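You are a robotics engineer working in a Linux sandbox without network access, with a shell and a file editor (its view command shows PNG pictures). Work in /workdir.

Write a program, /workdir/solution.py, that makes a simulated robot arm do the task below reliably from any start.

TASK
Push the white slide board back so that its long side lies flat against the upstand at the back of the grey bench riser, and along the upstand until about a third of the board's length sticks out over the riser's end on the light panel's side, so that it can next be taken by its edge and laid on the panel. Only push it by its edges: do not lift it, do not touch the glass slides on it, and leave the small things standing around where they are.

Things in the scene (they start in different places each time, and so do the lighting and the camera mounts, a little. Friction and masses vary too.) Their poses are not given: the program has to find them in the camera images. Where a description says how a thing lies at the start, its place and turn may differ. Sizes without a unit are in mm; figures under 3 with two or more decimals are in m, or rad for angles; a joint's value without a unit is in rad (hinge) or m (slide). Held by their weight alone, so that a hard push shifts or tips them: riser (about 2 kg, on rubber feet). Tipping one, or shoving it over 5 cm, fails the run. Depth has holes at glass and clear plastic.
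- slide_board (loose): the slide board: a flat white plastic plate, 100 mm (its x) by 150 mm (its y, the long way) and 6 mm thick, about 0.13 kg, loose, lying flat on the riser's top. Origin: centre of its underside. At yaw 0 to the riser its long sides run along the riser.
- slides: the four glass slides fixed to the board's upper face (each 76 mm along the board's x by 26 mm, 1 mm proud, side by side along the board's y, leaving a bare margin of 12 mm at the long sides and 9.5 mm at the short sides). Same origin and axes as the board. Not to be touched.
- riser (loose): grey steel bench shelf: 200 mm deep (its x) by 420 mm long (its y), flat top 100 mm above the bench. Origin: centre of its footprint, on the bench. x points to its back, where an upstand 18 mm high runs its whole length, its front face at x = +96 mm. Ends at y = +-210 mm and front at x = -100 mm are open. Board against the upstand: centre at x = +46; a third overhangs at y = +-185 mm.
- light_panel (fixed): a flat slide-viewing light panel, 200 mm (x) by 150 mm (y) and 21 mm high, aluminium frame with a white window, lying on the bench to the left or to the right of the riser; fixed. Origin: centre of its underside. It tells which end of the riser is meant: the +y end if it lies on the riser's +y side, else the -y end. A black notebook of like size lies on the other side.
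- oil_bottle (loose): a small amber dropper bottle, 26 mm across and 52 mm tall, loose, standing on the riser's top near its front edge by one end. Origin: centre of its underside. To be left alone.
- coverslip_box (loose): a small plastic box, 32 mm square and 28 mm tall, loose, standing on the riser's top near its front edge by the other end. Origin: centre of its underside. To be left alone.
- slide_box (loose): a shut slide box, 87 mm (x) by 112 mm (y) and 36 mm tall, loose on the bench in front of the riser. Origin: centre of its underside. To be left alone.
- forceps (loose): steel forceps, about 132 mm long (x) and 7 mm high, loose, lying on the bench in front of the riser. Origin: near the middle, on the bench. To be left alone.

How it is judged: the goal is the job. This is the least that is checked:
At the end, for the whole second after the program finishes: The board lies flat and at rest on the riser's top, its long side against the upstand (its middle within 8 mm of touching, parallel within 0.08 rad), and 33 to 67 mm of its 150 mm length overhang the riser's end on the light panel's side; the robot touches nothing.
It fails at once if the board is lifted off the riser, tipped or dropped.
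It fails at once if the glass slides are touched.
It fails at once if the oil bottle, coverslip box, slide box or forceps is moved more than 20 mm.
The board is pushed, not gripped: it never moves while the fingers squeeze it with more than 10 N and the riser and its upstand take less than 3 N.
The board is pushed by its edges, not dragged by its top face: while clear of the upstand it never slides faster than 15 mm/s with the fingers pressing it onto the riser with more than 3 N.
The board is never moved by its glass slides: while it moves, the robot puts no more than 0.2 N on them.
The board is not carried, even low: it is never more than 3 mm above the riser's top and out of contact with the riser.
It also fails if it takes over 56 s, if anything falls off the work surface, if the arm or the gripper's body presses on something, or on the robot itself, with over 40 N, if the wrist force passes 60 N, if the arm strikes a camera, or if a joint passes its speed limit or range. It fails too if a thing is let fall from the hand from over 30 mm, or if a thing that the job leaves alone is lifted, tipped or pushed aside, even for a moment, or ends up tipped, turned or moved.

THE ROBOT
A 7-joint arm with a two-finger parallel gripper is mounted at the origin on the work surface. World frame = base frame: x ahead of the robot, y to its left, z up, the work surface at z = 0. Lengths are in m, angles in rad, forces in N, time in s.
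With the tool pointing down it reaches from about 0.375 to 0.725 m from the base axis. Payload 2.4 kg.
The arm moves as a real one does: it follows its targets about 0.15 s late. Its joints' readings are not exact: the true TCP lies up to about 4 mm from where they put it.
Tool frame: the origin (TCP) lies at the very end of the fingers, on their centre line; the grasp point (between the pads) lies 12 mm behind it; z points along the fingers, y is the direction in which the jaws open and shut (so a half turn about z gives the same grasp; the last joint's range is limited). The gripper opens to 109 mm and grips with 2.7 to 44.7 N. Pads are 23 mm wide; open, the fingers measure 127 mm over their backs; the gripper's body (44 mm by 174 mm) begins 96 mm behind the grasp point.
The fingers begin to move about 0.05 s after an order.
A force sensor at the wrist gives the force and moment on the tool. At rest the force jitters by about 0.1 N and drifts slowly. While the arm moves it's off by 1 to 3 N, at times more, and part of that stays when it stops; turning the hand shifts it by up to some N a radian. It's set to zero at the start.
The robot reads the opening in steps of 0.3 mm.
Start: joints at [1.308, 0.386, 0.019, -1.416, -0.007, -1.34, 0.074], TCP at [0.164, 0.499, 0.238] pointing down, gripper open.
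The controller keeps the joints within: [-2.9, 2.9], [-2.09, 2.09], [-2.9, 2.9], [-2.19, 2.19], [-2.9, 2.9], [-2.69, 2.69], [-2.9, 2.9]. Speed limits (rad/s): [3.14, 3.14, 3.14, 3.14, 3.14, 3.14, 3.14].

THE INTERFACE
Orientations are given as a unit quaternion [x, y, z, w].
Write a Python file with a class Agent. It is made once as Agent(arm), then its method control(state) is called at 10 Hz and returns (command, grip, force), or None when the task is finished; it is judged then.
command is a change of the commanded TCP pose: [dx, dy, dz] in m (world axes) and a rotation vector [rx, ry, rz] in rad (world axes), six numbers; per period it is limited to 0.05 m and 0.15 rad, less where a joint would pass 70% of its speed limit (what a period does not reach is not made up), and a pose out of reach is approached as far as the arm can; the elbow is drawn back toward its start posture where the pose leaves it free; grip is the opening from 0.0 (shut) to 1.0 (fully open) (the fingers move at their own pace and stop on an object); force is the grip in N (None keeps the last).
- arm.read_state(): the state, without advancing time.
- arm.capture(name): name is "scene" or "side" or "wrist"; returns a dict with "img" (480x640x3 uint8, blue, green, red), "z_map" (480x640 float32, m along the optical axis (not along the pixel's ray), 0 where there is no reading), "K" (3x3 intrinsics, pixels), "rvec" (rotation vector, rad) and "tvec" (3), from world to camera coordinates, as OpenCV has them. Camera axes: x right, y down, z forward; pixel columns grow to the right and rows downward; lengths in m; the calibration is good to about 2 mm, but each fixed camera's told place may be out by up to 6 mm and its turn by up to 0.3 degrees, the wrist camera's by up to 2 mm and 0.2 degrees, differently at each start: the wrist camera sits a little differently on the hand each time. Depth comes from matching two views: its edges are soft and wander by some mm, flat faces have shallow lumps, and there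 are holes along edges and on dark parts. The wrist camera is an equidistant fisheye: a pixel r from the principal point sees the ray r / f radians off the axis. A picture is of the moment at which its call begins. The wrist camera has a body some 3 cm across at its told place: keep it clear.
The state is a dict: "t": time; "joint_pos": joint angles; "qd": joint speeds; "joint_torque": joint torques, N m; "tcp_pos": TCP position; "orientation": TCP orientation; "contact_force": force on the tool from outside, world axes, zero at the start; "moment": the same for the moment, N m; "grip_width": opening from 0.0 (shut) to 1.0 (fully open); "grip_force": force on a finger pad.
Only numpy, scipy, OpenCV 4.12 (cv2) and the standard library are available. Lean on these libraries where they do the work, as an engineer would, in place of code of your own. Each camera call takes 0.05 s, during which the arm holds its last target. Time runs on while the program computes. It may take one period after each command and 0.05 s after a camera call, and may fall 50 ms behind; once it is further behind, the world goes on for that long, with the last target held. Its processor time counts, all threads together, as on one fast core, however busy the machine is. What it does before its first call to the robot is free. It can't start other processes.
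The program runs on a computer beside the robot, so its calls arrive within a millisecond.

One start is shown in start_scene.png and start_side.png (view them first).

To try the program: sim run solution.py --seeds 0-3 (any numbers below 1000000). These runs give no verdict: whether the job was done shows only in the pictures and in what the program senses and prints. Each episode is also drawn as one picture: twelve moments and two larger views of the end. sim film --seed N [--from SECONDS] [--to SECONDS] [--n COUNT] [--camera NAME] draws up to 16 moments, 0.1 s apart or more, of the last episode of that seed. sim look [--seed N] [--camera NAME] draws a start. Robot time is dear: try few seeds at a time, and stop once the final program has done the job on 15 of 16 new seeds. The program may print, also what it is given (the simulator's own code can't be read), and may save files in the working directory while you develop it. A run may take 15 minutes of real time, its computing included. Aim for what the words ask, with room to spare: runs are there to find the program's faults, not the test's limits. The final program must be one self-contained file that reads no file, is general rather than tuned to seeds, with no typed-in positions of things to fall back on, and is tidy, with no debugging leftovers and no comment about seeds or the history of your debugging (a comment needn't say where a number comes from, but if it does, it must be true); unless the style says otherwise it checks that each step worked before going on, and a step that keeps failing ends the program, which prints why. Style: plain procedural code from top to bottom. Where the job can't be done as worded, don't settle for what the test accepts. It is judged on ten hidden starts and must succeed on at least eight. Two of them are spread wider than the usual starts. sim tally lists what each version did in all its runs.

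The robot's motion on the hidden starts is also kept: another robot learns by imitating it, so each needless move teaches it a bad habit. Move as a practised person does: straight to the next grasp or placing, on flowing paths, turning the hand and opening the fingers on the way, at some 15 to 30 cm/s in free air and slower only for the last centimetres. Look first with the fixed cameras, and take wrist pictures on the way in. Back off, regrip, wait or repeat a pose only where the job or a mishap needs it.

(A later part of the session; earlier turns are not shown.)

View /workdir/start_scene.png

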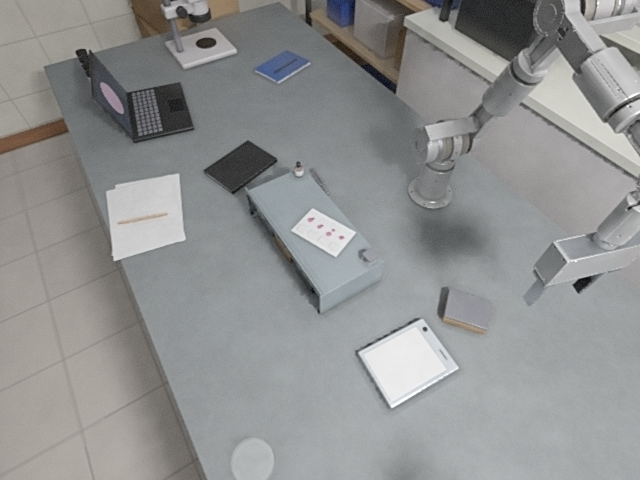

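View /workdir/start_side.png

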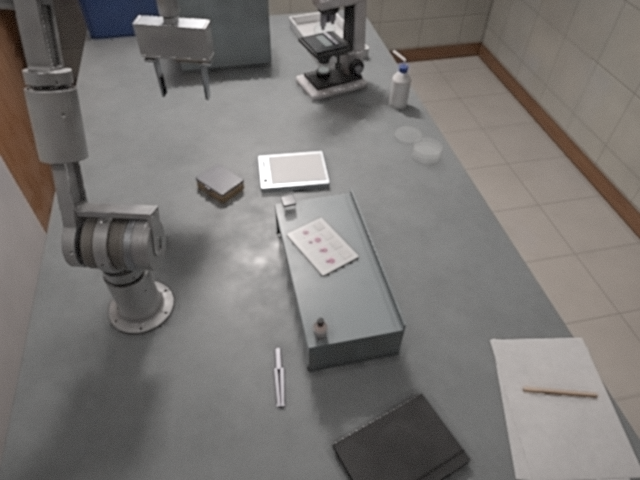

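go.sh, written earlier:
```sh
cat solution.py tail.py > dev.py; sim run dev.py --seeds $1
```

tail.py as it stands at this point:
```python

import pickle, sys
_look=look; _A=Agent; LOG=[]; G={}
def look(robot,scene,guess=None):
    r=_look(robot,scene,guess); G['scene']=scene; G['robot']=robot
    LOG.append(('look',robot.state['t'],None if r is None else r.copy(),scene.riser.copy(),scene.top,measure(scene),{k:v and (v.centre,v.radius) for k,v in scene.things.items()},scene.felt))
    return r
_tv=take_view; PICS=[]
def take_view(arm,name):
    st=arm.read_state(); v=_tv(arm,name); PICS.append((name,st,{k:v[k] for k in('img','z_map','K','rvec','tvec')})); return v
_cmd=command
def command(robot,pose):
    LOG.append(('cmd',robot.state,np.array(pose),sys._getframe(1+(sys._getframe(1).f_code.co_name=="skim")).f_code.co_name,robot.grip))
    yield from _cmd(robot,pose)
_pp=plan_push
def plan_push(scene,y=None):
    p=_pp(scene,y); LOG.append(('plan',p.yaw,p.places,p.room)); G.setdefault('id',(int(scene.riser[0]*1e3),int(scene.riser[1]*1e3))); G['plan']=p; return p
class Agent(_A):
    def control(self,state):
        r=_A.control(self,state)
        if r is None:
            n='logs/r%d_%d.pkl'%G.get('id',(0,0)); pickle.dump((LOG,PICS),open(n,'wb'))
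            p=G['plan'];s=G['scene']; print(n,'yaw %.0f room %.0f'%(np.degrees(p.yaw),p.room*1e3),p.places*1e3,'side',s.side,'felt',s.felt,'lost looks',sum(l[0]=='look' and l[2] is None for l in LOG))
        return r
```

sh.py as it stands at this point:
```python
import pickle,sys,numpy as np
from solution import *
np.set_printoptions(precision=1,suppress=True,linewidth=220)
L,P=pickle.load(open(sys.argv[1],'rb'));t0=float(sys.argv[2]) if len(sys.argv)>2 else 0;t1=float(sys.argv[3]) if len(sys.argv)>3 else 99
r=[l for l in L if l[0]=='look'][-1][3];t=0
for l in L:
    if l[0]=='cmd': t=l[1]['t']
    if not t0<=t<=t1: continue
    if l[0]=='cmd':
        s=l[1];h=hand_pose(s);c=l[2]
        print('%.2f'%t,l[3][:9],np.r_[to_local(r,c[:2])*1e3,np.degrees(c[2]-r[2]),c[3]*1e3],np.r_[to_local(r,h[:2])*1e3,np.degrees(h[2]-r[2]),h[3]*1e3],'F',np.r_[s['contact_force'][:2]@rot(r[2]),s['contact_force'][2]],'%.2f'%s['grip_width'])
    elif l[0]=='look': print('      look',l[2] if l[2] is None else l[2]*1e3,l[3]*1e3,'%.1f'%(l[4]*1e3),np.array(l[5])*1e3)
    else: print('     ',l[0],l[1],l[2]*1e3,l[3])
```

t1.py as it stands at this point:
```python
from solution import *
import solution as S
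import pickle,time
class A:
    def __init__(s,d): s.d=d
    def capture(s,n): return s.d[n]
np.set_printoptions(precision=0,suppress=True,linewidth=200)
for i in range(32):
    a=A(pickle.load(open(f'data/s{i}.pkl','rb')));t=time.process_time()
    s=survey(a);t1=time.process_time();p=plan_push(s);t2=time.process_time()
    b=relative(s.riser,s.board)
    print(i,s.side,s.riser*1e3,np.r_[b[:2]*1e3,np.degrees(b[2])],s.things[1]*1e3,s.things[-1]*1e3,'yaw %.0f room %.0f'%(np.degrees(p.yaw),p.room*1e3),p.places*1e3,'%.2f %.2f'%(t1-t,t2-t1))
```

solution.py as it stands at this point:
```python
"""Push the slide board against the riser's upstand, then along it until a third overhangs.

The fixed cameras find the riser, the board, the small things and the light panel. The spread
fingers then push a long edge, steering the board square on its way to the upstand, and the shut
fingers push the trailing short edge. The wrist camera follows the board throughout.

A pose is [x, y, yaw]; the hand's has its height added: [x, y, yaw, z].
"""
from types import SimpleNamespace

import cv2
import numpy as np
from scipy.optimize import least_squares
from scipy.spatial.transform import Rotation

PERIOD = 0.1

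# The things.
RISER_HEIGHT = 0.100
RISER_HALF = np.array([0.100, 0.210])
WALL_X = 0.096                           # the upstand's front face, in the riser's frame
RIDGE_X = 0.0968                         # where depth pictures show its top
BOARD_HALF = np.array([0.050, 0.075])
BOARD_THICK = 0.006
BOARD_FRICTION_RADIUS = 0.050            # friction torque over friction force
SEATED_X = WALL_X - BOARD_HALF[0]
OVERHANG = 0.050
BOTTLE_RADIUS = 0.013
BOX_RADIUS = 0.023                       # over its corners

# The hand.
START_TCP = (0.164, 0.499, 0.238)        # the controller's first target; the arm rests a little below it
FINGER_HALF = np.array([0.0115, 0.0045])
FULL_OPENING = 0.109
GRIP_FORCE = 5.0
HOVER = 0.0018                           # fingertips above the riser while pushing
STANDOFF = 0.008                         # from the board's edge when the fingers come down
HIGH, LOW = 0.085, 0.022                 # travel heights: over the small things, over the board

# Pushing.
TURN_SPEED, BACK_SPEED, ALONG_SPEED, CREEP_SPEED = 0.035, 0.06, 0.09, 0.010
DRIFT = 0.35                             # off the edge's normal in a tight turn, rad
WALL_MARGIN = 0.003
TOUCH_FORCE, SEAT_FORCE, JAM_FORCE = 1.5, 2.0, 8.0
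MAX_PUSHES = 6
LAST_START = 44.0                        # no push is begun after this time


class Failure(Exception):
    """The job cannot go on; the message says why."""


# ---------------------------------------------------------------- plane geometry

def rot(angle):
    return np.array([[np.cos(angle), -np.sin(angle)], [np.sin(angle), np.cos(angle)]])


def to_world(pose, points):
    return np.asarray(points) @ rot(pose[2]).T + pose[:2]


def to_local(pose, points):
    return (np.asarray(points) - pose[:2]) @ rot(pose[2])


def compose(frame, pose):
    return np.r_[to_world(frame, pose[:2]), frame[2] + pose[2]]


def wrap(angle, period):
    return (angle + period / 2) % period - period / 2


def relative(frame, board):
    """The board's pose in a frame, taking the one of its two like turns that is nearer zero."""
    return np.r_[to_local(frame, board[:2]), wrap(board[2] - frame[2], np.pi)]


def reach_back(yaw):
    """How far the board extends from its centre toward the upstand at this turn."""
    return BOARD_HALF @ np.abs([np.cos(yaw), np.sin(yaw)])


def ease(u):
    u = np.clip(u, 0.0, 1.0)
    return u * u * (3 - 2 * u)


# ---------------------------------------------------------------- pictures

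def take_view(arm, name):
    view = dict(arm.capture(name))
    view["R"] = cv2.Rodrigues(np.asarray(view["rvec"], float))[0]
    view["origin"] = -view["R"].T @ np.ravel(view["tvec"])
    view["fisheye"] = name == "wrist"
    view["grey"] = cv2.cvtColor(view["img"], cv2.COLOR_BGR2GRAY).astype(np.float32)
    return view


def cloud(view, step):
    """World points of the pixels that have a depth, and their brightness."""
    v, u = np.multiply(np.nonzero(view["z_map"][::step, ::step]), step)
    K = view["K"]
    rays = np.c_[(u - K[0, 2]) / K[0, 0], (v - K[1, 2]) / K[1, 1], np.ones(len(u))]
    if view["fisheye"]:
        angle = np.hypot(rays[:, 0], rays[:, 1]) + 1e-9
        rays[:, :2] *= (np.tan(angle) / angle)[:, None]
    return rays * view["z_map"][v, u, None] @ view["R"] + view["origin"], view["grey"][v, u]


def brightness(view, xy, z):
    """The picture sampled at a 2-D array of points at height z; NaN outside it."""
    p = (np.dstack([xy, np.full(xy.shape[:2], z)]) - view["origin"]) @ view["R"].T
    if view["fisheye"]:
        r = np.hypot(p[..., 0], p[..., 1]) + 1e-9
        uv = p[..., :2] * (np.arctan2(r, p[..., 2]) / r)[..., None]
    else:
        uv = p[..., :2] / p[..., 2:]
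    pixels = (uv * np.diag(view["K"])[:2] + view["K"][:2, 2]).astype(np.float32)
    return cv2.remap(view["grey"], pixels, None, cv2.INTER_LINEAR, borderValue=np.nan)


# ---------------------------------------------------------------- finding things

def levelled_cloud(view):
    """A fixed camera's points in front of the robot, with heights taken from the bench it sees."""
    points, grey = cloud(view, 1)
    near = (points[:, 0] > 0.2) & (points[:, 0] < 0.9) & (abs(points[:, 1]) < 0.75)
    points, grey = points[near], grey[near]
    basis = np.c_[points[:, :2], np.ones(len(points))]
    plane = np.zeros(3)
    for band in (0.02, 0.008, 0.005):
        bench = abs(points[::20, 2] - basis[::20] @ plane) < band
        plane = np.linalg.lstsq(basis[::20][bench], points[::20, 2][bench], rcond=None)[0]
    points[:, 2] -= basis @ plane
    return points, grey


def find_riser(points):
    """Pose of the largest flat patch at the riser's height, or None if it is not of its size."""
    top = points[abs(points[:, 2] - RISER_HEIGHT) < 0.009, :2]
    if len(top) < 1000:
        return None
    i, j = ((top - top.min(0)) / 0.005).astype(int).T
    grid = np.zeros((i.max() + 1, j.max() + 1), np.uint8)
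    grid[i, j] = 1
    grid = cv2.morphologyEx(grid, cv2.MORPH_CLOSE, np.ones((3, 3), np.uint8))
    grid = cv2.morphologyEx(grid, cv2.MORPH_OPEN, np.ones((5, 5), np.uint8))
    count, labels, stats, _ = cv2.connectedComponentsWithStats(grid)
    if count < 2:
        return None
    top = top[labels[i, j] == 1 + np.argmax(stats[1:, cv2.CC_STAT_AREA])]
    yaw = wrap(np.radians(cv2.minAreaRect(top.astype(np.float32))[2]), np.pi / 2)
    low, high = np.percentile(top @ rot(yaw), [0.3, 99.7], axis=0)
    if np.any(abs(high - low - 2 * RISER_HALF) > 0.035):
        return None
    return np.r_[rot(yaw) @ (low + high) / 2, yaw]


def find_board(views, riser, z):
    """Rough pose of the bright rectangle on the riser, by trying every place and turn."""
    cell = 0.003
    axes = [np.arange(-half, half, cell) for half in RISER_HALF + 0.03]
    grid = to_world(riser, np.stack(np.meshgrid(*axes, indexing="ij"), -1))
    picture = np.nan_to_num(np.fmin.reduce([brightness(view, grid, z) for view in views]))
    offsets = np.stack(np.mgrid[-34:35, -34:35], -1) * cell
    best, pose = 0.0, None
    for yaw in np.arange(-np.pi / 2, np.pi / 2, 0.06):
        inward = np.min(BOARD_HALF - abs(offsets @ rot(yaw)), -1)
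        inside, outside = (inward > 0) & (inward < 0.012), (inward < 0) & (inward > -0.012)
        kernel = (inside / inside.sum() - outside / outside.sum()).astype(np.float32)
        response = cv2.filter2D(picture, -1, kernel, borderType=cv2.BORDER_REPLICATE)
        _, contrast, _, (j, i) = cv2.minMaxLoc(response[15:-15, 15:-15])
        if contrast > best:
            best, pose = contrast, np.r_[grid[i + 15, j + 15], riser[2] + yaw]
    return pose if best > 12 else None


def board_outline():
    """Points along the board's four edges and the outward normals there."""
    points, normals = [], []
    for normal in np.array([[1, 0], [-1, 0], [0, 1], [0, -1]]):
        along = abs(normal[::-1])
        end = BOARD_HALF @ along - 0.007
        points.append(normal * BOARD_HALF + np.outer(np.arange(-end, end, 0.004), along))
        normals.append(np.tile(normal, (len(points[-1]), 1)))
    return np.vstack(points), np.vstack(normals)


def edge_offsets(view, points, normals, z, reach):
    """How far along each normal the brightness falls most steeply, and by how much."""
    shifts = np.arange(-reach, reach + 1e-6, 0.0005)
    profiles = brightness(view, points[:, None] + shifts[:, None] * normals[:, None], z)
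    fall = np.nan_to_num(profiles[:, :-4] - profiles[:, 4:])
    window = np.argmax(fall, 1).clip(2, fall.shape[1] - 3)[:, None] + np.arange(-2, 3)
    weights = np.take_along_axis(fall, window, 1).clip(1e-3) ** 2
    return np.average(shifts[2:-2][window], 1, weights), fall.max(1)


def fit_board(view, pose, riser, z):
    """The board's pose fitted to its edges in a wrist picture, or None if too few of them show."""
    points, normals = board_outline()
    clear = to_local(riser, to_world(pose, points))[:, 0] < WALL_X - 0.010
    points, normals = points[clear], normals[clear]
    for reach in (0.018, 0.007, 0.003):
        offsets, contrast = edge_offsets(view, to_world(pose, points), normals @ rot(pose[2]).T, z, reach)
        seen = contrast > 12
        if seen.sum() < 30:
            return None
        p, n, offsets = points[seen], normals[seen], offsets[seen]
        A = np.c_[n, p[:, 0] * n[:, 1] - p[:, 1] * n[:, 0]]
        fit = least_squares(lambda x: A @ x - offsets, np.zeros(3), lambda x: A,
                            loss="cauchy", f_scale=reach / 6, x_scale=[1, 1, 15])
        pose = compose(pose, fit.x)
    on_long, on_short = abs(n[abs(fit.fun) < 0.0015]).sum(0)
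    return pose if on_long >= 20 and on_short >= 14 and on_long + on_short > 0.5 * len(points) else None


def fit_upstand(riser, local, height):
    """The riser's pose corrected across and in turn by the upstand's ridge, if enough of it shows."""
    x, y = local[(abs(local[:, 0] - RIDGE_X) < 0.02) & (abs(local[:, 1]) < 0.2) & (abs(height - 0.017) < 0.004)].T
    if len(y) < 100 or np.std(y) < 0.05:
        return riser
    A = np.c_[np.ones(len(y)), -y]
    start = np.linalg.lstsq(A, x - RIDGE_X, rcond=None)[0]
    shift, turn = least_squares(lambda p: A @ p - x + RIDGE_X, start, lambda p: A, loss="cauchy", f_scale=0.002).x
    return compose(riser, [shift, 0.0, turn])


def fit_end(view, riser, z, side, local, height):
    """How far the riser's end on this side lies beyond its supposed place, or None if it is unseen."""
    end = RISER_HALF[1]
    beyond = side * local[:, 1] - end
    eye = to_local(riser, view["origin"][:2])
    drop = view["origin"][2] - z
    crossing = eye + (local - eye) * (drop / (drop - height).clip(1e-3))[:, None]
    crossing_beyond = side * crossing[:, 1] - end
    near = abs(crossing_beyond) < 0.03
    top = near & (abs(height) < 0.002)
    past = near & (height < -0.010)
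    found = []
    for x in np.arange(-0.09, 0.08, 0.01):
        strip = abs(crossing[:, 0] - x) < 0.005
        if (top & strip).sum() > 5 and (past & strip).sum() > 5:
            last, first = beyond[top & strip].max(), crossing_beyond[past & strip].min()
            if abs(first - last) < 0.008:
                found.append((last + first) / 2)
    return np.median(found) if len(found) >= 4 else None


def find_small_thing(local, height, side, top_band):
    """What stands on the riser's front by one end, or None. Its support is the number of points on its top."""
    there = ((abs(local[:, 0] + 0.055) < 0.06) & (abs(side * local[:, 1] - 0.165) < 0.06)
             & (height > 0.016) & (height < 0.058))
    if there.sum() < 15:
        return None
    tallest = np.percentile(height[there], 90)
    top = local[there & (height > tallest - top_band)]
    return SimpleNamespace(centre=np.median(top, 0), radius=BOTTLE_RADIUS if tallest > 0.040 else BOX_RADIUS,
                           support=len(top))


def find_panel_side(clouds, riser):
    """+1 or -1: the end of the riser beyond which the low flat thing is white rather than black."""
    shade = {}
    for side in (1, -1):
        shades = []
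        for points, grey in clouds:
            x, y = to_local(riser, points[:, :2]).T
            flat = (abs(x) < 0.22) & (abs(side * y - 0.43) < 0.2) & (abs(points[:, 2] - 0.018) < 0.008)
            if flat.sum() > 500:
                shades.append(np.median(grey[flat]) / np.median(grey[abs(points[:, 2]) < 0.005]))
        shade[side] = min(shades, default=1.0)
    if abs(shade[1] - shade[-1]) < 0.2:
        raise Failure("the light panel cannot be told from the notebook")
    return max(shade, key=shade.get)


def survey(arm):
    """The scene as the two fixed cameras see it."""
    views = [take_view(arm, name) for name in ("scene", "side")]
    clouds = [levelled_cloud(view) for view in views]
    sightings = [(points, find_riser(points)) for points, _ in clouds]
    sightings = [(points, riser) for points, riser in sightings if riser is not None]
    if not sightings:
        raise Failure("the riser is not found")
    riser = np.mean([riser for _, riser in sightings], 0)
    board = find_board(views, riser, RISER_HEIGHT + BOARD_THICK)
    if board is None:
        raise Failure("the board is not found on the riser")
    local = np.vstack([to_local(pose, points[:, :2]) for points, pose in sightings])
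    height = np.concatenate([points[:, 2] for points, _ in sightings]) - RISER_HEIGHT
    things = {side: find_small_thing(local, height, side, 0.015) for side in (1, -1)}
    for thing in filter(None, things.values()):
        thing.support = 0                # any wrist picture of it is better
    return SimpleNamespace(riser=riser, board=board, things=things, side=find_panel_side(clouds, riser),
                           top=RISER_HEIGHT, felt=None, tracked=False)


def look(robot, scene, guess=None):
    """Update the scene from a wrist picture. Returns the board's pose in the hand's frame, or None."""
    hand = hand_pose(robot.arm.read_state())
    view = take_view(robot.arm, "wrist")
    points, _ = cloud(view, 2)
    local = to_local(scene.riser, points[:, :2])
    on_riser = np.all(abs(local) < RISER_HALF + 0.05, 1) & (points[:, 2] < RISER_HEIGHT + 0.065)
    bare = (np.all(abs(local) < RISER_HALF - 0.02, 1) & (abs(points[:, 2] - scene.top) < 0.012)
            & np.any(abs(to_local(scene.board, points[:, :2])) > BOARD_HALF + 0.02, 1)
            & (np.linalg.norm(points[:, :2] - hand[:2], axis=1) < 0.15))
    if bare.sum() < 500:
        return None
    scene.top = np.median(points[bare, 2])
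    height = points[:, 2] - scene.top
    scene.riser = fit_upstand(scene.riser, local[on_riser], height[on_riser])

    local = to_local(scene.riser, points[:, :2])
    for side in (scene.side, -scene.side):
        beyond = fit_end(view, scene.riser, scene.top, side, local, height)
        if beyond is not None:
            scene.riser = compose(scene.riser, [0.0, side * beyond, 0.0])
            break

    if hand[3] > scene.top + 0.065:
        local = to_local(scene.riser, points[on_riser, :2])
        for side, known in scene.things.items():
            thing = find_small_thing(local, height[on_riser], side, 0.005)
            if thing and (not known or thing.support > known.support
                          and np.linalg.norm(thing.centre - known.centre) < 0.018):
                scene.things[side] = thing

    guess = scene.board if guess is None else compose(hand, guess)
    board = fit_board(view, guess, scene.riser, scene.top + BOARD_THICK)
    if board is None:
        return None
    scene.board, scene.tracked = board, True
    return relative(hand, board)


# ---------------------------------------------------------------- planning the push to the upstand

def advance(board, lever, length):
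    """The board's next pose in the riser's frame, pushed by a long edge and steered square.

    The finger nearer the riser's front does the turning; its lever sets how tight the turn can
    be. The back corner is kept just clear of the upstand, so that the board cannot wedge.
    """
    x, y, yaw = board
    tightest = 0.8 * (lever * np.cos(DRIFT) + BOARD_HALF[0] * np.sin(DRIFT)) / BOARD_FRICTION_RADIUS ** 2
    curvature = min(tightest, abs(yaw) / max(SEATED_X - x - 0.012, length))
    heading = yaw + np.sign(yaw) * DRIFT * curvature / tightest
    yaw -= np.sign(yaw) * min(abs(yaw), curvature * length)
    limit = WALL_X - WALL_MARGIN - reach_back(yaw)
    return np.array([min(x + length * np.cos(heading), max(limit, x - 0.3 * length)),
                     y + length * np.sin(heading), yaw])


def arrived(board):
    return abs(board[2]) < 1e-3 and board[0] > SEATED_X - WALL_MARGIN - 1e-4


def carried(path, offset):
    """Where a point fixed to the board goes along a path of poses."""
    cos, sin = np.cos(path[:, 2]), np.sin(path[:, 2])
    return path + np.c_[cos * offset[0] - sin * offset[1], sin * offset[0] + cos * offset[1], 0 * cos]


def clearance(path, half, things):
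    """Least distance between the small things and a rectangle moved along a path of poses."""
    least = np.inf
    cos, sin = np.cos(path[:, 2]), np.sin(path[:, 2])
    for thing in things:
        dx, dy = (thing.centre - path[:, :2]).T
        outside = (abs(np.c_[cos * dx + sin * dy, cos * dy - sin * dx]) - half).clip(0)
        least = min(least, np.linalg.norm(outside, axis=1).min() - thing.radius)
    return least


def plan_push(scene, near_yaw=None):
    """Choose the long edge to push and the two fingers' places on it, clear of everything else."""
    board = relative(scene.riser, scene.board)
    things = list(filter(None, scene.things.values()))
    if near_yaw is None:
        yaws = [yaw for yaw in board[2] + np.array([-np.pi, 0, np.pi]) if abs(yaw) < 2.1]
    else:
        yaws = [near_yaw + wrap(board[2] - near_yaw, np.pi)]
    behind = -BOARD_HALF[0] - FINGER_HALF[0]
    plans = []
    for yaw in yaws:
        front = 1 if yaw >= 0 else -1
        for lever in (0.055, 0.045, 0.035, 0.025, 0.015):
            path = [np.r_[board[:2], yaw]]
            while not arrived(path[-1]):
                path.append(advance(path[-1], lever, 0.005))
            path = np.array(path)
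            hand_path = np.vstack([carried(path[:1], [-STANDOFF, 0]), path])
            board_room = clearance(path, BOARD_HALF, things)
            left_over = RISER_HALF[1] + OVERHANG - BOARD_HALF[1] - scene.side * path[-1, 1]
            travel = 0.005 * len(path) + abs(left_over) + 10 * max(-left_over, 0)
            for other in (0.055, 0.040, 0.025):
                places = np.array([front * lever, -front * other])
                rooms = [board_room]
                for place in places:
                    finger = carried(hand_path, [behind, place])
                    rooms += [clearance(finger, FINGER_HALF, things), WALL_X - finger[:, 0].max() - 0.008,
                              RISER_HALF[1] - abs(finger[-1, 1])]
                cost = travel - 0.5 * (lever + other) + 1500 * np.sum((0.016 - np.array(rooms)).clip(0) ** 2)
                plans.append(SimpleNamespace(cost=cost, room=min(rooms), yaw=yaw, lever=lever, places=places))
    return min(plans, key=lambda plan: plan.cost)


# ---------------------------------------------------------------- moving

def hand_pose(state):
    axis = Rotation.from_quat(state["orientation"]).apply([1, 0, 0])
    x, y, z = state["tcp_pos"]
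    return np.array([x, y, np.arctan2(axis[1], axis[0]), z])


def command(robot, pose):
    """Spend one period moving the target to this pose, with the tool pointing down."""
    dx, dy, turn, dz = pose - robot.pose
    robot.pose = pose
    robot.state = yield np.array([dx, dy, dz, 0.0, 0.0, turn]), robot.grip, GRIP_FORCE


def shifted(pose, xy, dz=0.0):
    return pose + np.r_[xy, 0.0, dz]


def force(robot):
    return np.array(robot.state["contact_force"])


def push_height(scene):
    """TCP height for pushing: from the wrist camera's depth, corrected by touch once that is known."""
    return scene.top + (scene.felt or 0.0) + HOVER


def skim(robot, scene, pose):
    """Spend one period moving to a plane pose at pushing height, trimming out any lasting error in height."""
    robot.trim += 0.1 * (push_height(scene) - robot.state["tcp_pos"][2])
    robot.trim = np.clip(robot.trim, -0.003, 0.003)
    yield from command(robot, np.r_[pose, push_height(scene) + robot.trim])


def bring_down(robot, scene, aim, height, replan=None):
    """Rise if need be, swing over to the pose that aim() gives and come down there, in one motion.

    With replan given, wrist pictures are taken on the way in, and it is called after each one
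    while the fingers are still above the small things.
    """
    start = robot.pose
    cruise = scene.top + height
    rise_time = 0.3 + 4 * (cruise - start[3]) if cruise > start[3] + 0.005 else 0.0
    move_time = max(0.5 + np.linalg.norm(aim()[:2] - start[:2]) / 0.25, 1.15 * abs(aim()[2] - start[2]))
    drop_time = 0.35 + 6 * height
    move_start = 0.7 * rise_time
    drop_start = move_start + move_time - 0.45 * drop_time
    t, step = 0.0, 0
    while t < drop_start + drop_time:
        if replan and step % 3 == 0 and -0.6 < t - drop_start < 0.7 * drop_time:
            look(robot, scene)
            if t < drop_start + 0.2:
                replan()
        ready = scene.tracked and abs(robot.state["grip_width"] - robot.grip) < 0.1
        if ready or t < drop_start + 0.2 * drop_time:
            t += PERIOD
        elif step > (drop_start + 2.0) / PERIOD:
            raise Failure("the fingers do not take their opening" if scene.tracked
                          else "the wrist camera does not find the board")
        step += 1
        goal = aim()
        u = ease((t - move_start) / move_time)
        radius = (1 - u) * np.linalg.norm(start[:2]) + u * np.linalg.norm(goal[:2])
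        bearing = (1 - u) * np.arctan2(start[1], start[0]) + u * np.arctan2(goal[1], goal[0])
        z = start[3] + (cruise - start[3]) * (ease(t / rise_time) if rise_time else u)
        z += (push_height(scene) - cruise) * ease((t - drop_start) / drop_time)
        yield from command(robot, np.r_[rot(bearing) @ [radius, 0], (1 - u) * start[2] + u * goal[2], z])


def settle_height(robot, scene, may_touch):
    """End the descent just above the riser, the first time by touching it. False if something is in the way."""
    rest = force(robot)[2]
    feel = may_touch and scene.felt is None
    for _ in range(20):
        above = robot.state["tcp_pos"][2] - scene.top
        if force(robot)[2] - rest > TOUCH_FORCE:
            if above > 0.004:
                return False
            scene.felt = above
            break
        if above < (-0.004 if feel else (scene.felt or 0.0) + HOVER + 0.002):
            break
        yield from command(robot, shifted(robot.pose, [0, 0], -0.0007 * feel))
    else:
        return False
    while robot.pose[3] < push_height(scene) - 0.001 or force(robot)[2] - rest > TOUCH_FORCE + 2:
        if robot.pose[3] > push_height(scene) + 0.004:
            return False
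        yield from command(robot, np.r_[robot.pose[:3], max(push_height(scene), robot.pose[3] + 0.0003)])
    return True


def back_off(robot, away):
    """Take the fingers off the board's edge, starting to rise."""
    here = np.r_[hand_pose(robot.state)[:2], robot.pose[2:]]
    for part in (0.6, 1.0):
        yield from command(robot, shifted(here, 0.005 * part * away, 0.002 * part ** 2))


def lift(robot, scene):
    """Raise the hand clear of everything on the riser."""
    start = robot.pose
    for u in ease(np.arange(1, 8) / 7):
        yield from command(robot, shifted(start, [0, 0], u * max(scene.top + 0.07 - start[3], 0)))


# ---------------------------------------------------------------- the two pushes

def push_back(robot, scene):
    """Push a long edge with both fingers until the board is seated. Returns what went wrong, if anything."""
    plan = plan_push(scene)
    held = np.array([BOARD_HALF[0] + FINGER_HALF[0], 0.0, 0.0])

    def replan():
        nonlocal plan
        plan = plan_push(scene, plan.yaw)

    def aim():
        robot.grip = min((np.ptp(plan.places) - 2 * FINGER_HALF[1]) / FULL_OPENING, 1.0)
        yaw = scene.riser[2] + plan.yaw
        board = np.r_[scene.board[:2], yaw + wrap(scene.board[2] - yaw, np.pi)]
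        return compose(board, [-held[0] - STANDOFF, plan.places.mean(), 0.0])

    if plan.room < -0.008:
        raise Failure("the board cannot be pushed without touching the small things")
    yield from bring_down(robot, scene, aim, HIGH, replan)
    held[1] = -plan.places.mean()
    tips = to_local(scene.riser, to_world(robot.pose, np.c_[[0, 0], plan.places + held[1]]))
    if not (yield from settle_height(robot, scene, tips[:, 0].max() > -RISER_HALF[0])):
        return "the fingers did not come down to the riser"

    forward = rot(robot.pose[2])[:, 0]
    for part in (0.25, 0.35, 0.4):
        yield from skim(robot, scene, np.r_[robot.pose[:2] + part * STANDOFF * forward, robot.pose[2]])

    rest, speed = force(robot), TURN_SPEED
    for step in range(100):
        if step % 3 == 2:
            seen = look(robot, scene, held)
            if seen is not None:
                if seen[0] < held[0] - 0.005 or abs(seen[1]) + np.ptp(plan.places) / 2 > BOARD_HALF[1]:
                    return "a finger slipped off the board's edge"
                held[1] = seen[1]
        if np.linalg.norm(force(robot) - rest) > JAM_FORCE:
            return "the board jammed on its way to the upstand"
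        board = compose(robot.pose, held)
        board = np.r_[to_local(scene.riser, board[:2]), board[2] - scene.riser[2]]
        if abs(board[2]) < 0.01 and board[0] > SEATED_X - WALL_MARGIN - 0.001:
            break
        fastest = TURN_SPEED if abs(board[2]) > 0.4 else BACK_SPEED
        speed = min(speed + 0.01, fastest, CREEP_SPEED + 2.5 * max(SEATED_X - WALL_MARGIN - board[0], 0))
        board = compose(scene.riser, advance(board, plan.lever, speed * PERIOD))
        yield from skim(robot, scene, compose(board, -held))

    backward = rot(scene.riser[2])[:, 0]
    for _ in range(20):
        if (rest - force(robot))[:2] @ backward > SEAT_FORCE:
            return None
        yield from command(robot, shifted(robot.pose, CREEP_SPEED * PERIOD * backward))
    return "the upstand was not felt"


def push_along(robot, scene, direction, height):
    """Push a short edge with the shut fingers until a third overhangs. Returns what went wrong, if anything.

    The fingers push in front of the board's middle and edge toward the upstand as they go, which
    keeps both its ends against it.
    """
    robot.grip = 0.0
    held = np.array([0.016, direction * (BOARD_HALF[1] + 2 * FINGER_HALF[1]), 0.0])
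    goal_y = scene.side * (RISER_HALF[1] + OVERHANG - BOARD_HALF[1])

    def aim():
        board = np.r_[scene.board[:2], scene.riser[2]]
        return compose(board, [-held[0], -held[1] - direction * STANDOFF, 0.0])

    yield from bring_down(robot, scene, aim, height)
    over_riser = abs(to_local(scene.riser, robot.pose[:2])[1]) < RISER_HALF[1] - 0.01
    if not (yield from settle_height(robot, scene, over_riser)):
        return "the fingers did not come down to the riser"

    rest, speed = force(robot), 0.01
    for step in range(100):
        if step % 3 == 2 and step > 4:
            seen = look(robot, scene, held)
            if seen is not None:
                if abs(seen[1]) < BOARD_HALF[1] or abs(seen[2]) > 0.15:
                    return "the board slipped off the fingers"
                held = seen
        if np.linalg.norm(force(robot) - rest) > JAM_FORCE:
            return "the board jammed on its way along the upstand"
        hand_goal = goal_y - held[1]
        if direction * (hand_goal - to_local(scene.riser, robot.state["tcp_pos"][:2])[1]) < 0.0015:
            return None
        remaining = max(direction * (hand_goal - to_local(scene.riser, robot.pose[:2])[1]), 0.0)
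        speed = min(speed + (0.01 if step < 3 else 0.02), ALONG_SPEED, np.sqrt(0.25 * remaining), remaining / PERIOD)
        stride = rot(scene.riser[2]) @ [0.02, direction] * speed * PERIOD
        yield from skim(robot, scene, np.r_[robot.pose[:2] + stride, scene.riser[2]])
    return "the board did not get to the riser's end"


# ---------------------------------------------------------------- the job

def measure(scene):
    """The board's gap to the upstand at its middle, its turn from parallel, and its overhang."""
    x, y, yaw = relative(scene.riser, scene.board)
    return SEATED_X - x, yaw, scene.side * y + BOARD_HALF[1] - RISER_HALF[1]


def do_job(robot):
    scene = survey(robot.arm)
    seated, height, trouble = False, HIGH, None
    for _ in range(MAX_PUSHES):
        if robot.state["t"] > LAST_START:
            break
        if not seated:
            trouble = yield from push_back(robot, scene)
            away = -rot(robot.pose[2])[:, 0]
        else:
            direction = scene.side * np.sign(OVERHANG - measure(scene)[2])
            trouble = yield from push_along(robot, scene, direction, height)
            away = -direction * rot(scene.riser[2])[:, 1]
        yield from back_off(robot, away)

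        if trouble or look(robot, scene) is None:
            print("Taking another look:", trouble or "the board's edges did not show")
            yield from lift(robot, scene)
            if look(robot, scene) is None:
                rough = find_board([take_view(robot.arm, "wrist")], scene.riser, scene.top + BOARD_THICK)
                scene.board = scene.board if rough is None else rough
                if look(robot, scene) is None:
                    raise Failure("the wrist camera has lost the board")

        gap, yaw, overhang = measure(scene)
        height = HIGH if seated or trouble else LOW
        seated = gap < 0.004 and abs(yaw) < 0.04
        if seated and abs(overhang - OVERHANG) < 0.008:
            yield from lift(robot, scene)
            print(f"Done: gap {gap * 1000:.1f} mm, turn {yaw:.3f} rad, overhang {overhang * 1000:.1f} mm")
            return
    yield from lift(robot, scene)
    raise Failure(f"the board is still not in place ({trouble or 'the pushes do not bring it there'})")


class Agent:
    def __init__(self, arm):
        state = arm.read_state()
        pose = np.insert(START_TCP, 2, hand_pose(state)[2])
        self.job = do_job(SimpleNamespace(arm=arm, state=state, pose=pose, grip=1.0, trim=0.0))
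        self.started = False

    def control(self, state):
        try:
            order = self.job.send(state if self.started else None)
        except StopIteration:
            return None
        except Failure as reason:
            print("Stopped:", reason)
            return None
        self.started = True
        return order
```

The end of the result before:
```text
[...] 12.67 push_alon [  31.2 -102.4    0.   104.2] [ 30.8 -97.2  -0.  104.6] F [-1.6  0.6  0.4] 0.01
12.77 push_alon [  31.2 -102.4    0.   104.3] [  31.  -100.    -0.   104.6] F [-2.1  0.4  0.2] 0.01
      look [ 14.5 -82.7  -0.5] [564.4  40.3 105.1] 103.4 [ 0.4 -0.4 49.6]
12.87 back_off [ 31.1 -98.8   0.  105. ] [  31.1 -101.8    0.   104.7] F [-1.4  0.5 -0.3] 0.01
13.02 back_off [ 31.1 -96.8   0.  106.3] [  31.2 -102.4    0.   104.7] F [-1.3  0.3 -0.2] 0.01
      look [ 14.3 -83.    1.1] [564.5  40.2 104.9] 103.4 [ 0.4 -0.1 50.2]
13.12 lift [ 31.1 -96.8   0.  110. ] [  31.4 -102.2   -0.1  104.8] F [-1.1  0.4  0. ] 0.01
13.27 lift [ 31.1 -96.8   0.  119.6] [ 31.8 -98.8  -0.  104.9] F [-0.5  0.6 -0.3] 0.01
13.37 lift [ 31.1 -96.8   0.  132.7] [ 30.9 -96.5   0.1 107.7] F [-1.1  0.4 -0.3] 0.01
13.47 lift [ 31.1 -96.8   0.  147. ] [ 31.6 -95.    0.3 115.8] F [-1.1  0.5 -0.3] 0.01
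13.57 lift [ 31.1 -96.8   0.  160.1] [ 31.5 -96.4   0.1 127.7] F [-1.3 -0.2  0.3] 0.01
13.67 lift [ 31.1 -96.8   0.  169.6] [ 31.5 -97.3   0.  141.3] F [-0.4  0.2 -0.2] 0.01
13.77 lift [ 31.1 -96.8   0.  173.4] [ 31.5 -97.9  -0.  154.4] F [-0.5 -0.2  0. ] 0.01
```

```bash
cd /workdir; python3 - <<'E'
s=open('solution.py').read()
def rep(a,b):
    global s
    assert s.count(a)==1,(a,s.count(a)); s=s.replace(a,b)
def between(a,b,new):
    global s
    i=s.index(a);j=s.index(b,i);s=s[:i]+new+s[j:]
rep("TOUCH_FORCE, SEAT_FORCE, JAM_FORCE = 1.5, 2.0, 8.0","TOUCH_FORCE, SEAT_FORCE, JAM_FORCE = 2.2, 2.0, 6.0")
rep('''    picture = np.nan_to_num(np.fmin.reduce([brightness(view, grid, z) for view in views]))
''','''    picture = np.fmin.reduce([brightness(view, grid, z) for view in views])
    picture = np.nan_to_num(picture, nan=np.nanmedian(picture))
''')
rep('''def look(robot, scene, guess=None):
    """Update the scene from a wrist picture. Returns the board's pose in the hand's frame, or None."""
''','''def look(robot, scene, held=None, search=False):
    """Update the scene from a wrist picture. Returns the board's pose in the hand's frame, or None.

    The board is sought at held in the hand's frame, or else where it was last seen; with search,
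    also all over the riser.
    """
''')
between("    guess = scene.board if guess is None","    if board is None:\n        return None\n    scene.board",'''    z = scene.top + BOARD_THICK
    board = fit_board(view, scene.board if held is None else compose(hand, held), scene.riser, z)
    if board is None and search:
        rough = find_board([view], scene.riser, z)
        board = None if rough is None else fit_board(view, rough, scene.riser, z)
''')
between("def command(robot, pose):","def shifted",'''def command(robot, pose):
    """Spend one period moving the target to this pose. The force sensor's zero follows its slow drift."""
    dx, dy, turn, dz = pose - robot.pose
    robot.pose = pose
    robot.zero = robot.zero + 0.2 * force(robot).clip(-1.0, 1.0)
    robot.state = yield np.array([dx, dy, dz, 0.0, 0.0, turn]), robot.grip, GRIP_FORCE


''')
rep('''    return np.array(robot.state["contact_force"])''','''    return robot.state["contact_force"] - robot.zero''')
between("def skim(","def bring_down",'''def skim(robot, scene, pose):
    """Spend one period moving to a plane pose at pushing height."""
    yield from command(robot, np.r_[pose, push_height(scene)])


def blocked(robot, scene):
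    """Whether a push meets more than the board's friction, or the fingers are riding up."""
    return np.linalg.norm(force(robot)) > JAM_FORCE or robot.state["tcp_pos"][2] > push_height(scene) + 0.003


''')
rep('''            look(robot, scene)
            if t < drop_start + 0.2:''','''            look(robot, scene, search=t > drop_start and not scene.tracked)
            if t < drop_start + 0.3:''')
between("def settle_height","def lift",'''def settle_height(robot, scene, may_touch):
    """End the descent just above the riser, the first time by touching it. False if something is in the way."""
    feeling = may_touch and scene.felt is None
    for _ in range(30):
        z = robot.state["tcp_pos"][2]
        touching = force(robot)[2] > TOUCH_FORCE
        if touching and z > scene.top + 0.004:
            return False
        if feeling and touching:
            scene.felt = z - scene.top
        feeling = feeling and not touching and z > scene.top - 0.003
        if not feeling and not touching and -0.0018 < z - push_height(scene) < 0.002:
            return True
        yield from command(robot, np.r_[robot.pose[:3], robot.pose[3] - 0.0007 if feeling else push_height(scene)])
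    return False


def back_off(robot, scene, away):
    """Take the fingers off the board's edge, so that they cannot drag it up as they rise."""
    here = np.r_[hand_pose(robot.state)[:2], robot.pose[2], max(robot.state["tcp_pos"][2], push_height(scene))]
    for distance in (0.0035, 0.0055, 0.006):
        yield from command(robot, shifted(here, distance * away))


''')
rep('''    plan = plan_push(scene)
    held = np.array([BOARD''','''    plan = plan_push(scene)
    held = np.array([BOARD''')
rep('''        plan = plan_push(scene, plan.yaw)
''','''        plan = plan_push(scene, plan.yaw)
        if plan.room < -0.006:
            raise Failure("the board cannot be pushed without touching the small things")
''')
rep('''    if plan.room < -0.008:
        raise Failure("the board cannot be pushed without touching the small things")
    yield from bring''','''    yield from bring''')
rep("tips[:, 0].max() > -RISER_HALF[0])","tips[:, 0].max() > 0.004 - RISER_HALF[0])")
rep("rest, speed = force(robot), TURN_SPEED","speed = TURN_SPEED")
rep("rest, speed = force(robot), 0.01","speed = 0.01")
s=s.replace("if np.linalg.norm(force(robot) - rest) > JAM_FORCE:","if blocked(robot, scene):")
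rep("if (rest - force(robot))[:2] @ backward > SEAT_FORCE:","if -force(robot)[:2] @ backward > SEAT_FORCE:")
rep('''                held = seen
''','''                held = np.r_[seen[0], direction * min(abs(seen[1]), reach + 0.001), seen[2]]
''')
rep('''    held = np.array([0.016, direction * (BOARD_HALF[1] + 2 * FINGER_HALF[1]), 0.0])
''','''    reach = BOARD_HALF[1] + 2 * FINGER_HALF[1]
    held = np.array([0.016, direction * reach, 0.0])
''')
rep("back_off(robot, away)\n\n","back_off(robot, scene, away)\n\n")
between("            if look(robot, scene) is None:\n                rough","        gap, yaw, overhang = measure",'''            if look(robot, scene, search=True) is None:
                raise Failure("the wrist camera has lost the board")

''')
rep("grip=1.0, trim=0.0","grip=1.0, zero=np.zeros(3)")
open('solution.py','w').write(s)
t=open('tail.py').read()
t=t.replace("def look(robot,scene,guess=None):","def look(robot,scene,*a,**k):").replace("_look(robot,scene,guess)","_look(robot,scene,*a,**k)").replace("co_name,robot.grip))","co_name,robot.grip,force(robot)))")
open('tail.py','w').write(t)
t=open('sh.py').read()
t=t.replace("s['contact_force'][:2]@rot(r[2]),s['contact_force'][2]","l[5][:2]@rot(r[2]),l[5][2]")
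open('sh.py','w').write(t)
E
cat > mc.py <<'E'
from solution import *
import pickle
np.set_printoptions(precision=0,suppress=True,linewidth=200)
g=np.random.default_rng(0);rooms=[]
while len(rooms)<1500:
    cross=g.random()<.5
    b=np.r_[g.uniform(-.04,.025),g.uniform(-.11,.11),np.pi/2*cross+g.uniform(-.5,.5)]
    if b[0]+reach_back(b[2])>.093 or b[0]-reach_back(b[2])<-.105: continue
    k=g.integers(2);th={s:SimpleNamespace(centre=np.r_[g.uniform(-.08,-.06),s*g.uniform(.165,.19)],radius=[.013,.023][(k+(s>0))%2]) for s in(1,-1)}
    c0=clearance(b[None],BOARD_HALF,th.values())
    if c0<.008: continue
    sc=SimpleNamespace(riser=np.zeros(3),board=b,things=th,side=1);p=plan_push(sc);rooms.append(p.room)
    if p.room<.003: print(b[:2]*1e3,int(np.degrees(b[2])),'c0 %.0f'%(c0*1e3),'yaw %.0f room %.0f'%(np.degrees(p.yaw),p.room*1e3),p.places*1e3,th[np.sign(b[1])].centre*1e3,th[np.sign(b[1])].radius)
print(np.percentile(rooms,[0,1,2,5,10,50])*1e3)
class A:
    def __init__(s,d): s.d=d
    def capture(s,n): return s.d[n]
import solution as S,inspect
src=inspect.getsource(find_panel_side).replace("    if abs(shade[1]","    print('%.2f/%.2f'%(max(shade.values()),min(shade.values())),end=' ')\n    if abs(shade[1]");exec(src,S.__dict__)
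src=inspect.getsource(find_board).replace("    return pose if","    print(int(best),end=':')\n    return pose if");exec(src,S.__dict__)
for i in range(32): survey(A(pickle.load(open(f'data/s{i}.pkl','rb'))))
E
python3 mc.py; bash go.sh 22;  python3 sh.py logs/r527* 2.5 10
```

```text
[-7. 94.] -24 c0 9 yaw -25 room -11 [-55.  25.] [-63. 167.] 0.023
[  -3. -109.] 15 c0 12 yaw 16 room -12 [ 55. -55.] [ -74. -170.] 0.023
[ -3. 106.] 19 c0 9 yaw 19 room 3 [ 45. -55.] [-64. 187.] 0.013
[-21. -83.] -19 c0 10 yaw -20 room 3 [-45.  55.] [ -73. -169.] 0.013
[ -20. -104.] 22 c0 15 yaw 22 room -1 [ 55. -55.] [ -78. -169.] 0.013
[-12.  72.] 98 c0 29 yaw -81 room 3 [-55.  55.] [-64. 168.] 0.023
[ -18. -101.] 22 c0 14 yaw 22 room -0 [ 55. -25.] [ -73. -169.] 0.013
[-5. 88.] 18 c0 9 yaw 19 room 2 [ 45. -55.] [-63. 181.] 0.023
[ -26. -105.] 90 c0 13 yaw 90 room 2 [ 55. -55.] [ -60. -181.] 0.013
[  7. -99.] 25 c0 26 yaw 25 room 1 [ 55. -25.] [ -63. -182.] 0.023
[-20. -98.] 26 c0 13 yaw 27 room -2 [ 55. -25.] [ -70. -169.] 0.013
[ 0. 93.] -19 c0 8 yaw -19 room -2 [-55.  25.] [-60. 167.] 0.023
[   0. -107.] 16 c0 11 yaw 17 room -1 [ 55. -25.] [ -66. -181.] 0.023
[  4. -95.] 72 c0 24 yaw 72 room 3 [ 15. -55.] [ -63. -176.] 0.023
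[ 18. -99.] 17 c0 25 yaw 18 room -3 [ 55. -25.] [ -62. -167.] 0.023
[ -27. -101.] 89 c0 13 yaw 90 room -7 [ 55. -55.] [ -62. -186.] 0.023
[ -9. -94.] 64 c0 24 yaw 64 room 3 [ 55. -55.] [ -78. -168.] 0.023
[-17. 101.] -23 c0 9 yaw -23 room -1 [-55.  25.] [-72. 180.] 0.023
[ -20. -103.] -23 c0 9 yaw -24 room 1 [-45.  55.] [ -79. -182.] 0.013
[-2. 87.] 28 c0 11 yaw 28 room 2 [ 45. -55.] [-77. 171.] 0.023
[   0. -100.] -26 c0 10 yaw -27 room -2 [-35.  55.] [ -66. -187.] 0.023
[-2. 99.] 102 c0 24 yaw -77 room 1 [-15.  55.] [-61. 185.] 0.023
[  1. 103.] -21 c0 25 yaw -22 room 0 [-55.  55.] [-67. 172.] 0.013
[  5. -91.] -23 c0 9 yaw -23 room -2 [-35.  55.] [ -61. -178.] 0.023
[-12.   1.   4.   9.  12.  29.]
58:1.28/0.53 64:1.39/0.47 40:1.30/0.46 56:1.26/0.36 57:1.18/0.51 70:1.43/0.37 45:1.39/0.36 59:1.48/0.41 48:1.32/0.54 58:1.29/0.47 60:1.40/0.41 54:1.40/0.28 55:1.19/0.40 57:1.38/0.36 55:1.43/0.42 56:1.44/0.40 54:1.40/0.32 49:1.37/0.36 62:1.54/0.37 58:1.47/0.35 58:1.23/0.46 50:1.14/0.52 53:1.28/0.39 58:1.41/0.43 62:1.47/0.34 53:1.27/0.53 58:1.44/0.34 48:1.42/0.57 55:1.54/0.60 61:1.25/0.45 57:1.41/0.36 42:1.43/0.39 seed 22: ran (17.72 s, 0.12 s of it while the program computed)
  peaks (forces smoothed over 0.04 s; joint_speed as a share of its limit): {'wrist_N': 7.9, 'joint_speed': 0.2}
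  printed:
    Done: gap 1.0 mm, turn 0.000 rad, overhang 49.8 mm
    logs/r527_-126.pkl yaw -78 room 17 [-15.  55.] side 1 felt 0.0010668198648074445 lost looks 1
seed 22 drawn, picture: /workdir/pics/film_37_22.png
1 run
2.58 bring_dow [ -3.7 234.9 -64.3 190.5] [-14.2 288.7 -51.1 197. ] F [-1.1  1.6  0.3] 0.56
      look [ 143.9  -86.8 -375. ] [ 528.  -128.8   34.4] 100.9 [   44.6 -1360.9   -37.4]
      plan -1.3608670809809524 [-25.  55.] 0.009948041776704677
2.67 bring_dow [ -5.1 214.9 -67.2 188.9] [ -8.3 266.2 -56.6 195.1] F [ 0.9  0.1 -0.7] 0.56
2.83 bring_dow [ -3.3 199.3 -70.9 187.6] [ -2.8 235.  -63.2 192.9] F [ 1.  -2.1  1.1] 0.59
2.92 bring_dow [ -2.3 186.6 -74.  184.1] [ -3.8 222.8 -66.1 189.6] F [ 0.  -0.5  0.1] 0.64
      look [ 103.8  -36.7 -160. ] [ 527.9 -127.8   34.4] 101.0 [   44.4 -1362.2   -38.6]
      plan -1.3622181767649708 [-15.  55.] 0.017373502613585723
3.02 bring_dow [  3.5 178.2 -76.3 175.7] [ -4.2 208.2 -69.  187.4] F [-0.3  0.3 -0.4] 0.65
3.17 bring_dow [  3.9 172.3 -77.7 163.8] [ -0.9 186.2 -73.5 185.1] F [-0.3 -1.3  0.7] 0.62
3.27 bring_dow [  4.  170.2 -78.2 150. ] [  1.2 179.9 -75.4 180.1] F [ 0.4  0.3 -0.1] 0.57
      look [ 72.5 -22.1 -19.5] [ 529.1 -128.3   37.1] 101.0 [   45.1 -1364.3   -37.9]
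3.38 bring_dow [  4.1 170.4 -78.2 135.8] [  4.1 173.9 -77.  169.7] F [ 0.6  0.8 -0.5] 0.56
3.52 bring_dow [  4.1 170.4 -78.2 122.4] [  4.2 170.7 -78.1 153.2] F [ 0.3 -0.5  0.4] 0.56
3.62 bring_dow [  4.1 170.4 -78.2 111.5] [  4.7 170.5 -78.2 141.7] F [ 0.6 -0.4  0.2] 0.56
3.73 bring_dow [  4.1 170.4 -78.2 104.5] [  4.6 170.5 -78.2 129. ] F [-0.1 -0.6 -0.3] 0.56
3.83 bring_dow [  4.1 170.4 -78.2 102.8] [  4.4 170.5 -78.2 117.5] F [-0.6  0.3 -0.8] 0.56
3.92 settle_he [  4.1 170.4 -78.2 102.1] [  4.2 170.4 -78.1 109.3] F [0.4 0.6 0.2] 0.56
4.03 settle_he [  4.1 170.4 -78.2 101.4] [  4.2 170.2 -78.1 105.2] F [ 0.3 -0.   0.2] 0.56
4.12 settle_he [  4.1 170.4 -78.2 100.7] [  4.2 170.1 -78.1 102.8] F [0.  0.  0.3] 0.56
4.22 settle_he [  4.1 170.4 -78.2 103.9] [  4.1 170.  -78.  102.1] F [-0.8 -0.   7.9] 0.56
4.33 settle_he [  4.1 170.4 -78.2 103.9] [  4.2 170.1 -78.1 102.1] F [-0.3 -0.2  6.5] 0.56
4.42 push_back [  4.5 168.4 -78.2 103.9] [  4.1 170.1 -78.1 102.3] F [ 0.2 -0.   1.2] 0.56
4.53 push_back [  5.1 165.7 -78.2 103.9] [  4.2 170.  -78.1 102.5] F [ 0.4  0.3 -0.5] 0.56
4.62 push_back [  5.8 162.5 -78.2 103.9] [  4.4 169.7 -78.  103.1] F [ 0.1  0.1 -0.5] 0.56
4.72 push_back [  3.  159.3 -76.2 103.9] [  4.9 168.9 -77.8 103.6] F [ 0.3  1.  -0.3] 0.56
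4.83 push_back [  0.4 155.9 -74.1 103.9] [  5.  164.9 -77.7 103.9] F [ 0.1  0.2 -0. ] 0.56
      look [ 61.  -19.2 -17.3] [ 529.1 -127.    37.1] 101.3 [   44.9 -1354.8   -40. ]
4.92 push_back [ -2.1 152.4 -72.1 104.1] [  3.5 161.2 -76.6 104.1] F [ 0.1  0.8 -0.7] 0.56
5.08 push_back [ -4.5 148.9 -70.1 104.1] [  0.7 156.1 -74.5 104.3] F [ 0.1 -0.3 -0.7] 0.56
5.17 push_back [ -6.8 145.2 -68.1 104.1] [ -1.2 153.7 -72.8 104.5] F [-0.3  0.4 -0.7] 0.56
      look [ 60.6 -18.1   0.5] [ 529.1 -127.7   37.1] 101.4 [   44.7 -1237.6   -49.6]
5.28 push_back [ -8.9 141.5 -66.1 104.2] [ -3.5 150.3 -70.9 104.6] F [ 0.4 -0.3 -0.5] 0.56
5.42 push_back [-10.9 137.7 -64.1 104.2] [ -6.3 145.4 -68.5 104.7] F [ 0.1 -0.2 -0.1] 0.56
5.53 push_back [-12.7 133.8 -62.1 104.2] [ -8.  142.9 -66.8 104.7] F [0.2 0.3 0.6] 0.56
      look [ 60.6 -18.    1.1] [ 529.1 -128.1   37.1] 101.5 [   44.4 -1131.9   -59.6]
5.62 push_back [-14.4 129.8 -60.1 104.3] [ -9.9 139.2 -64.9 104.7] F [-0.   0.2  0.4] 0.56
5.78 push_back [-16.4 125.8 -58.1 104.3] [-12.3 134.  -62.5 104.8] F [-0.4 -0.2  0.3] 0.56
5.88 push_back [-18.6 121.7 -56.1 104.3] [-13.8 131.3 -60.8 104.8] F [ 0.2 -0.4  0.5] 0.56
      look [ 60.6 -17.9   1. ] [ 529.1 -127.5   37.1] 101.5 [   43.5 -1026.9   -70.5]
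5.97 push_back [-20.7 117.6 -54.1 104.4] [-15.5 127.5 -58.9 104.8] F [-0.3  0.1 -0.4] 0.56
6.12 push_back [-22.6 113.5 -52.1 104.4] [-18.1 122.  -56.5 104.9] F [-0.5 -0.3 -0.1] 0.56
6.22 push_back [-24.4 109.3 -50.1 104.4] [-19.8 119.2 -54.8 104.9] F [-0.1  0.6  0.2] 0.56
      look [ 60.6 -17.9   1.1] [ 529.1 -127.5   37.1] 101.6 [  43.2 -922.   -80.8]
6.33 push_back [-26.1 105.  -48.1 104.5] [-21.6 115.2 -52.9 104.9] F [ 0.2 -0.   0.4] 0.56
6.47 push_back [-27.6 100.8 -46.1 104.5] [-24.  109.7 -50.4 104.9] F [-0.5  0.4 -0.2] 0.56
6.58 push_back [-28.9  96.5 -44.1 104.5] [-25.4 106.7 -48.8 105. ] F [-0.1  0.1 -0.1] 0.56
      look [ 60.6 -17.8   1. ] [ 529.6 -128.4   38.4] 101.7 [  42.9 -818.9  -89.8]
6.67 push_back [-29.8  92.2 -42.1 104.5] [-27.  102.6 -46.9 104.9] F [-0.1 -0.6  0.6] 0.56
6.83 push_back [-30.9  87.9 -40.1 104.5] [-29.   96.9 -44.4 105. ] F [-0.3 -0.3 -0.1] 0.56
6.92 push_back [-31.8  83.6 -38.1 104.5] [-30.1  94.  -42.8 105. ] F [ 0.3 -0.  -0.3] 0.56
      look [ 60.6 -17.7   1.1] [ 529.6 -128.5   36.8] 101.7 [  41.6 -712.7  -99.2]
7.03 push_back [-32.5  79.3 -36.1 104.6] [-31.4  89.9 -40.9 105. ] F [ 0.4 -0.1 -0.2] 0.56
7.17 push_back [-33.1  75.  -34.1 104.6] [-32.5  84.  -38.5 105. ] F [-0.3  0.1 -0. ] 0.56
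7.28 push_back [-33.5  70.7 -32.1 104.6] [-32.9  81.1 -36.8 105.1] F [0.3 0.3 0.1] 0.56
      look [ 60.6 -17.6   0.8] [ 529.5 -128.5   35.1] 101.8 [  38.3 -606.5 -108.1]
7.38 push_back [-33.8  66.4 -30.  104.6] [-33.5  76.9 -34.9 105.1] F [0.  0.4 0.3] 0.56
7.53 push_back [-34.   62.1 -28.  104.6] [-34.   71.2 -32.5 105.1] F [-0.7  0.1  0.6] 0.56
7.62 push_back [-33.9  57.9 -26.  104.6] [-34.1  68.1 -30.8 105.1] F [-0.3 -0.   0. ] 0.56
      look [ 60.6 -17.6   0.5] [ 529.7 -129.3   37.8] 101.8 [  34.2 -504.5 -115.8]
7.72 push_back [-33.8  53.7 -24.  104.7] [-34.3  64.  -28.9 105.1] F [0.2 0.3 0.5] 0.56
7.88 push_back [-33.5  49.5 -22.  104.7] [-34.9  58.5 -26.4 104.9] F [-0.3 -0.2  0.4] 0.56
7.97 push_back [-32.8  44.2 -19.5 104.7] [-35.3  55.5 -24.7 104.7] F [ 0.1  0.1 -0.1] 0.56
      look [ 60.7 -16.9   0.7] [ 529.9 -129.4   36.3] 101.8 [  30.8 -396.5 -122.7]
8.07 push_back [-31.6  37.7 -16.3 104.7] [-35.5  51.4 -22.8 104.9] F [-1.  -0.  -0.3] 0.56
8.22 push_back [-30.   31.1 -13.  104.7] [-34.8  44.8 -19.9 105.8] F [-0.3 -0.1 -0.1] 0.56
8.32 push_back [-28.3  25.7 -10.2 104.7] [-33.6  40.4 -17.3 106.2] F [ 0.3 -0.  -0.7] 0.56
      look [ 60.6 -16.1   0.3] [ 530.1 -129.4   37. ] 101.8 [  22.4 -251.4 -131.4]
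8.43 push_back [-26.6  21.2  -7.8 104.6] [-32.2  34.2 -14.4 106.4] F [-0.7 -0.4 -0.5] 0.56
8.57 push_back [-25.1  17.6  -5.9 104.6] [-30.5  26.  -10.8 106.4] F [-0.2 -0.4  0. ] 0.56
8.68 push_back [-23.7  14.6  -4.2 104.6] [-29.3  21.6  -8.9 106.4] F [0.2 1.2 0.1] 0.56
      look [ 60.7 -15.9  -0.4] [ 530.3 -129.7   35.8] 101.7 [  14.6 -121.5 -139.9]
8.78 push_back [-22.2  12.2  -2.9 104.6] [-27.8  17.9  -7.  106.5] F [-0.2 -0.2  0. ] 0.56
8.93 push_back [-21.2  10.3  -1.8 104.6] [-25.8  13.4  -4.8 106.3] F [ 0.2 -0.2  0.3] 0.56
9.03 push_back [-20.3   8.8  -0.9 104.6] [-24.1  11.3  -3.6 106. ] F [-0.1 -0.3  0.4] 0.56
      look [ 60.9 -15.9  -3.8] [ 530.6 -130.    37.7] 101.8 [   7.6  -46.6 -143. ]
9.12 push_back [-19.3   7.5  -0.1 104.6] [-22.5   9.9  -2.4 105.6] F [-0.1 -0.4  0.7] 0.56
9.28 push_back [-18.3   7.5  -0.1 104.6] [-20.8   8.5  -1.1 105.2] F [-0.2 -0.4  0.1] 0.56
9.38 push_back [-17.3   7.5  -0.1 104.6] [-19.8   7.7  -0.5 105.2] F [-0.1 -0.6  0.3] 0.56
9.47 push_back [-16.3   7.5  -0.1 104.6] [-18.6   7.4  -0.1 105.1] F [0.3 0.1 0.2] 0.56
9.57 push_back [-15.3   7.5  -0.1 104.6] [-17.9   6.7  -0.1 105. ] F [-0.2 -0.1  0.1] 0.56
9.68 push_back [-14.3   7.5  -0.1 104.6] [-16.9   6.6  -0.1 105.1] F [-0.3  0.  -0.2] 0.56
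9.78 push_back [-13.3   7.5  -0.1 104.6] [-15.9   6.7  -0.1 105. ] F [-0.1 -0.2 -0.2] 0.56
9.88 push_back [-12.3   7.5  -0.1 104.6] [-15.5   6.7  -0.1 105. ] F [-1.8 -0.1  1.2] 0.56
9.97 back_off [-19.    6.7  -0.1 105. ] [-15.5   6.7  -0.1 105. ] F [-3.5  0.1  2.5] 0.56
```

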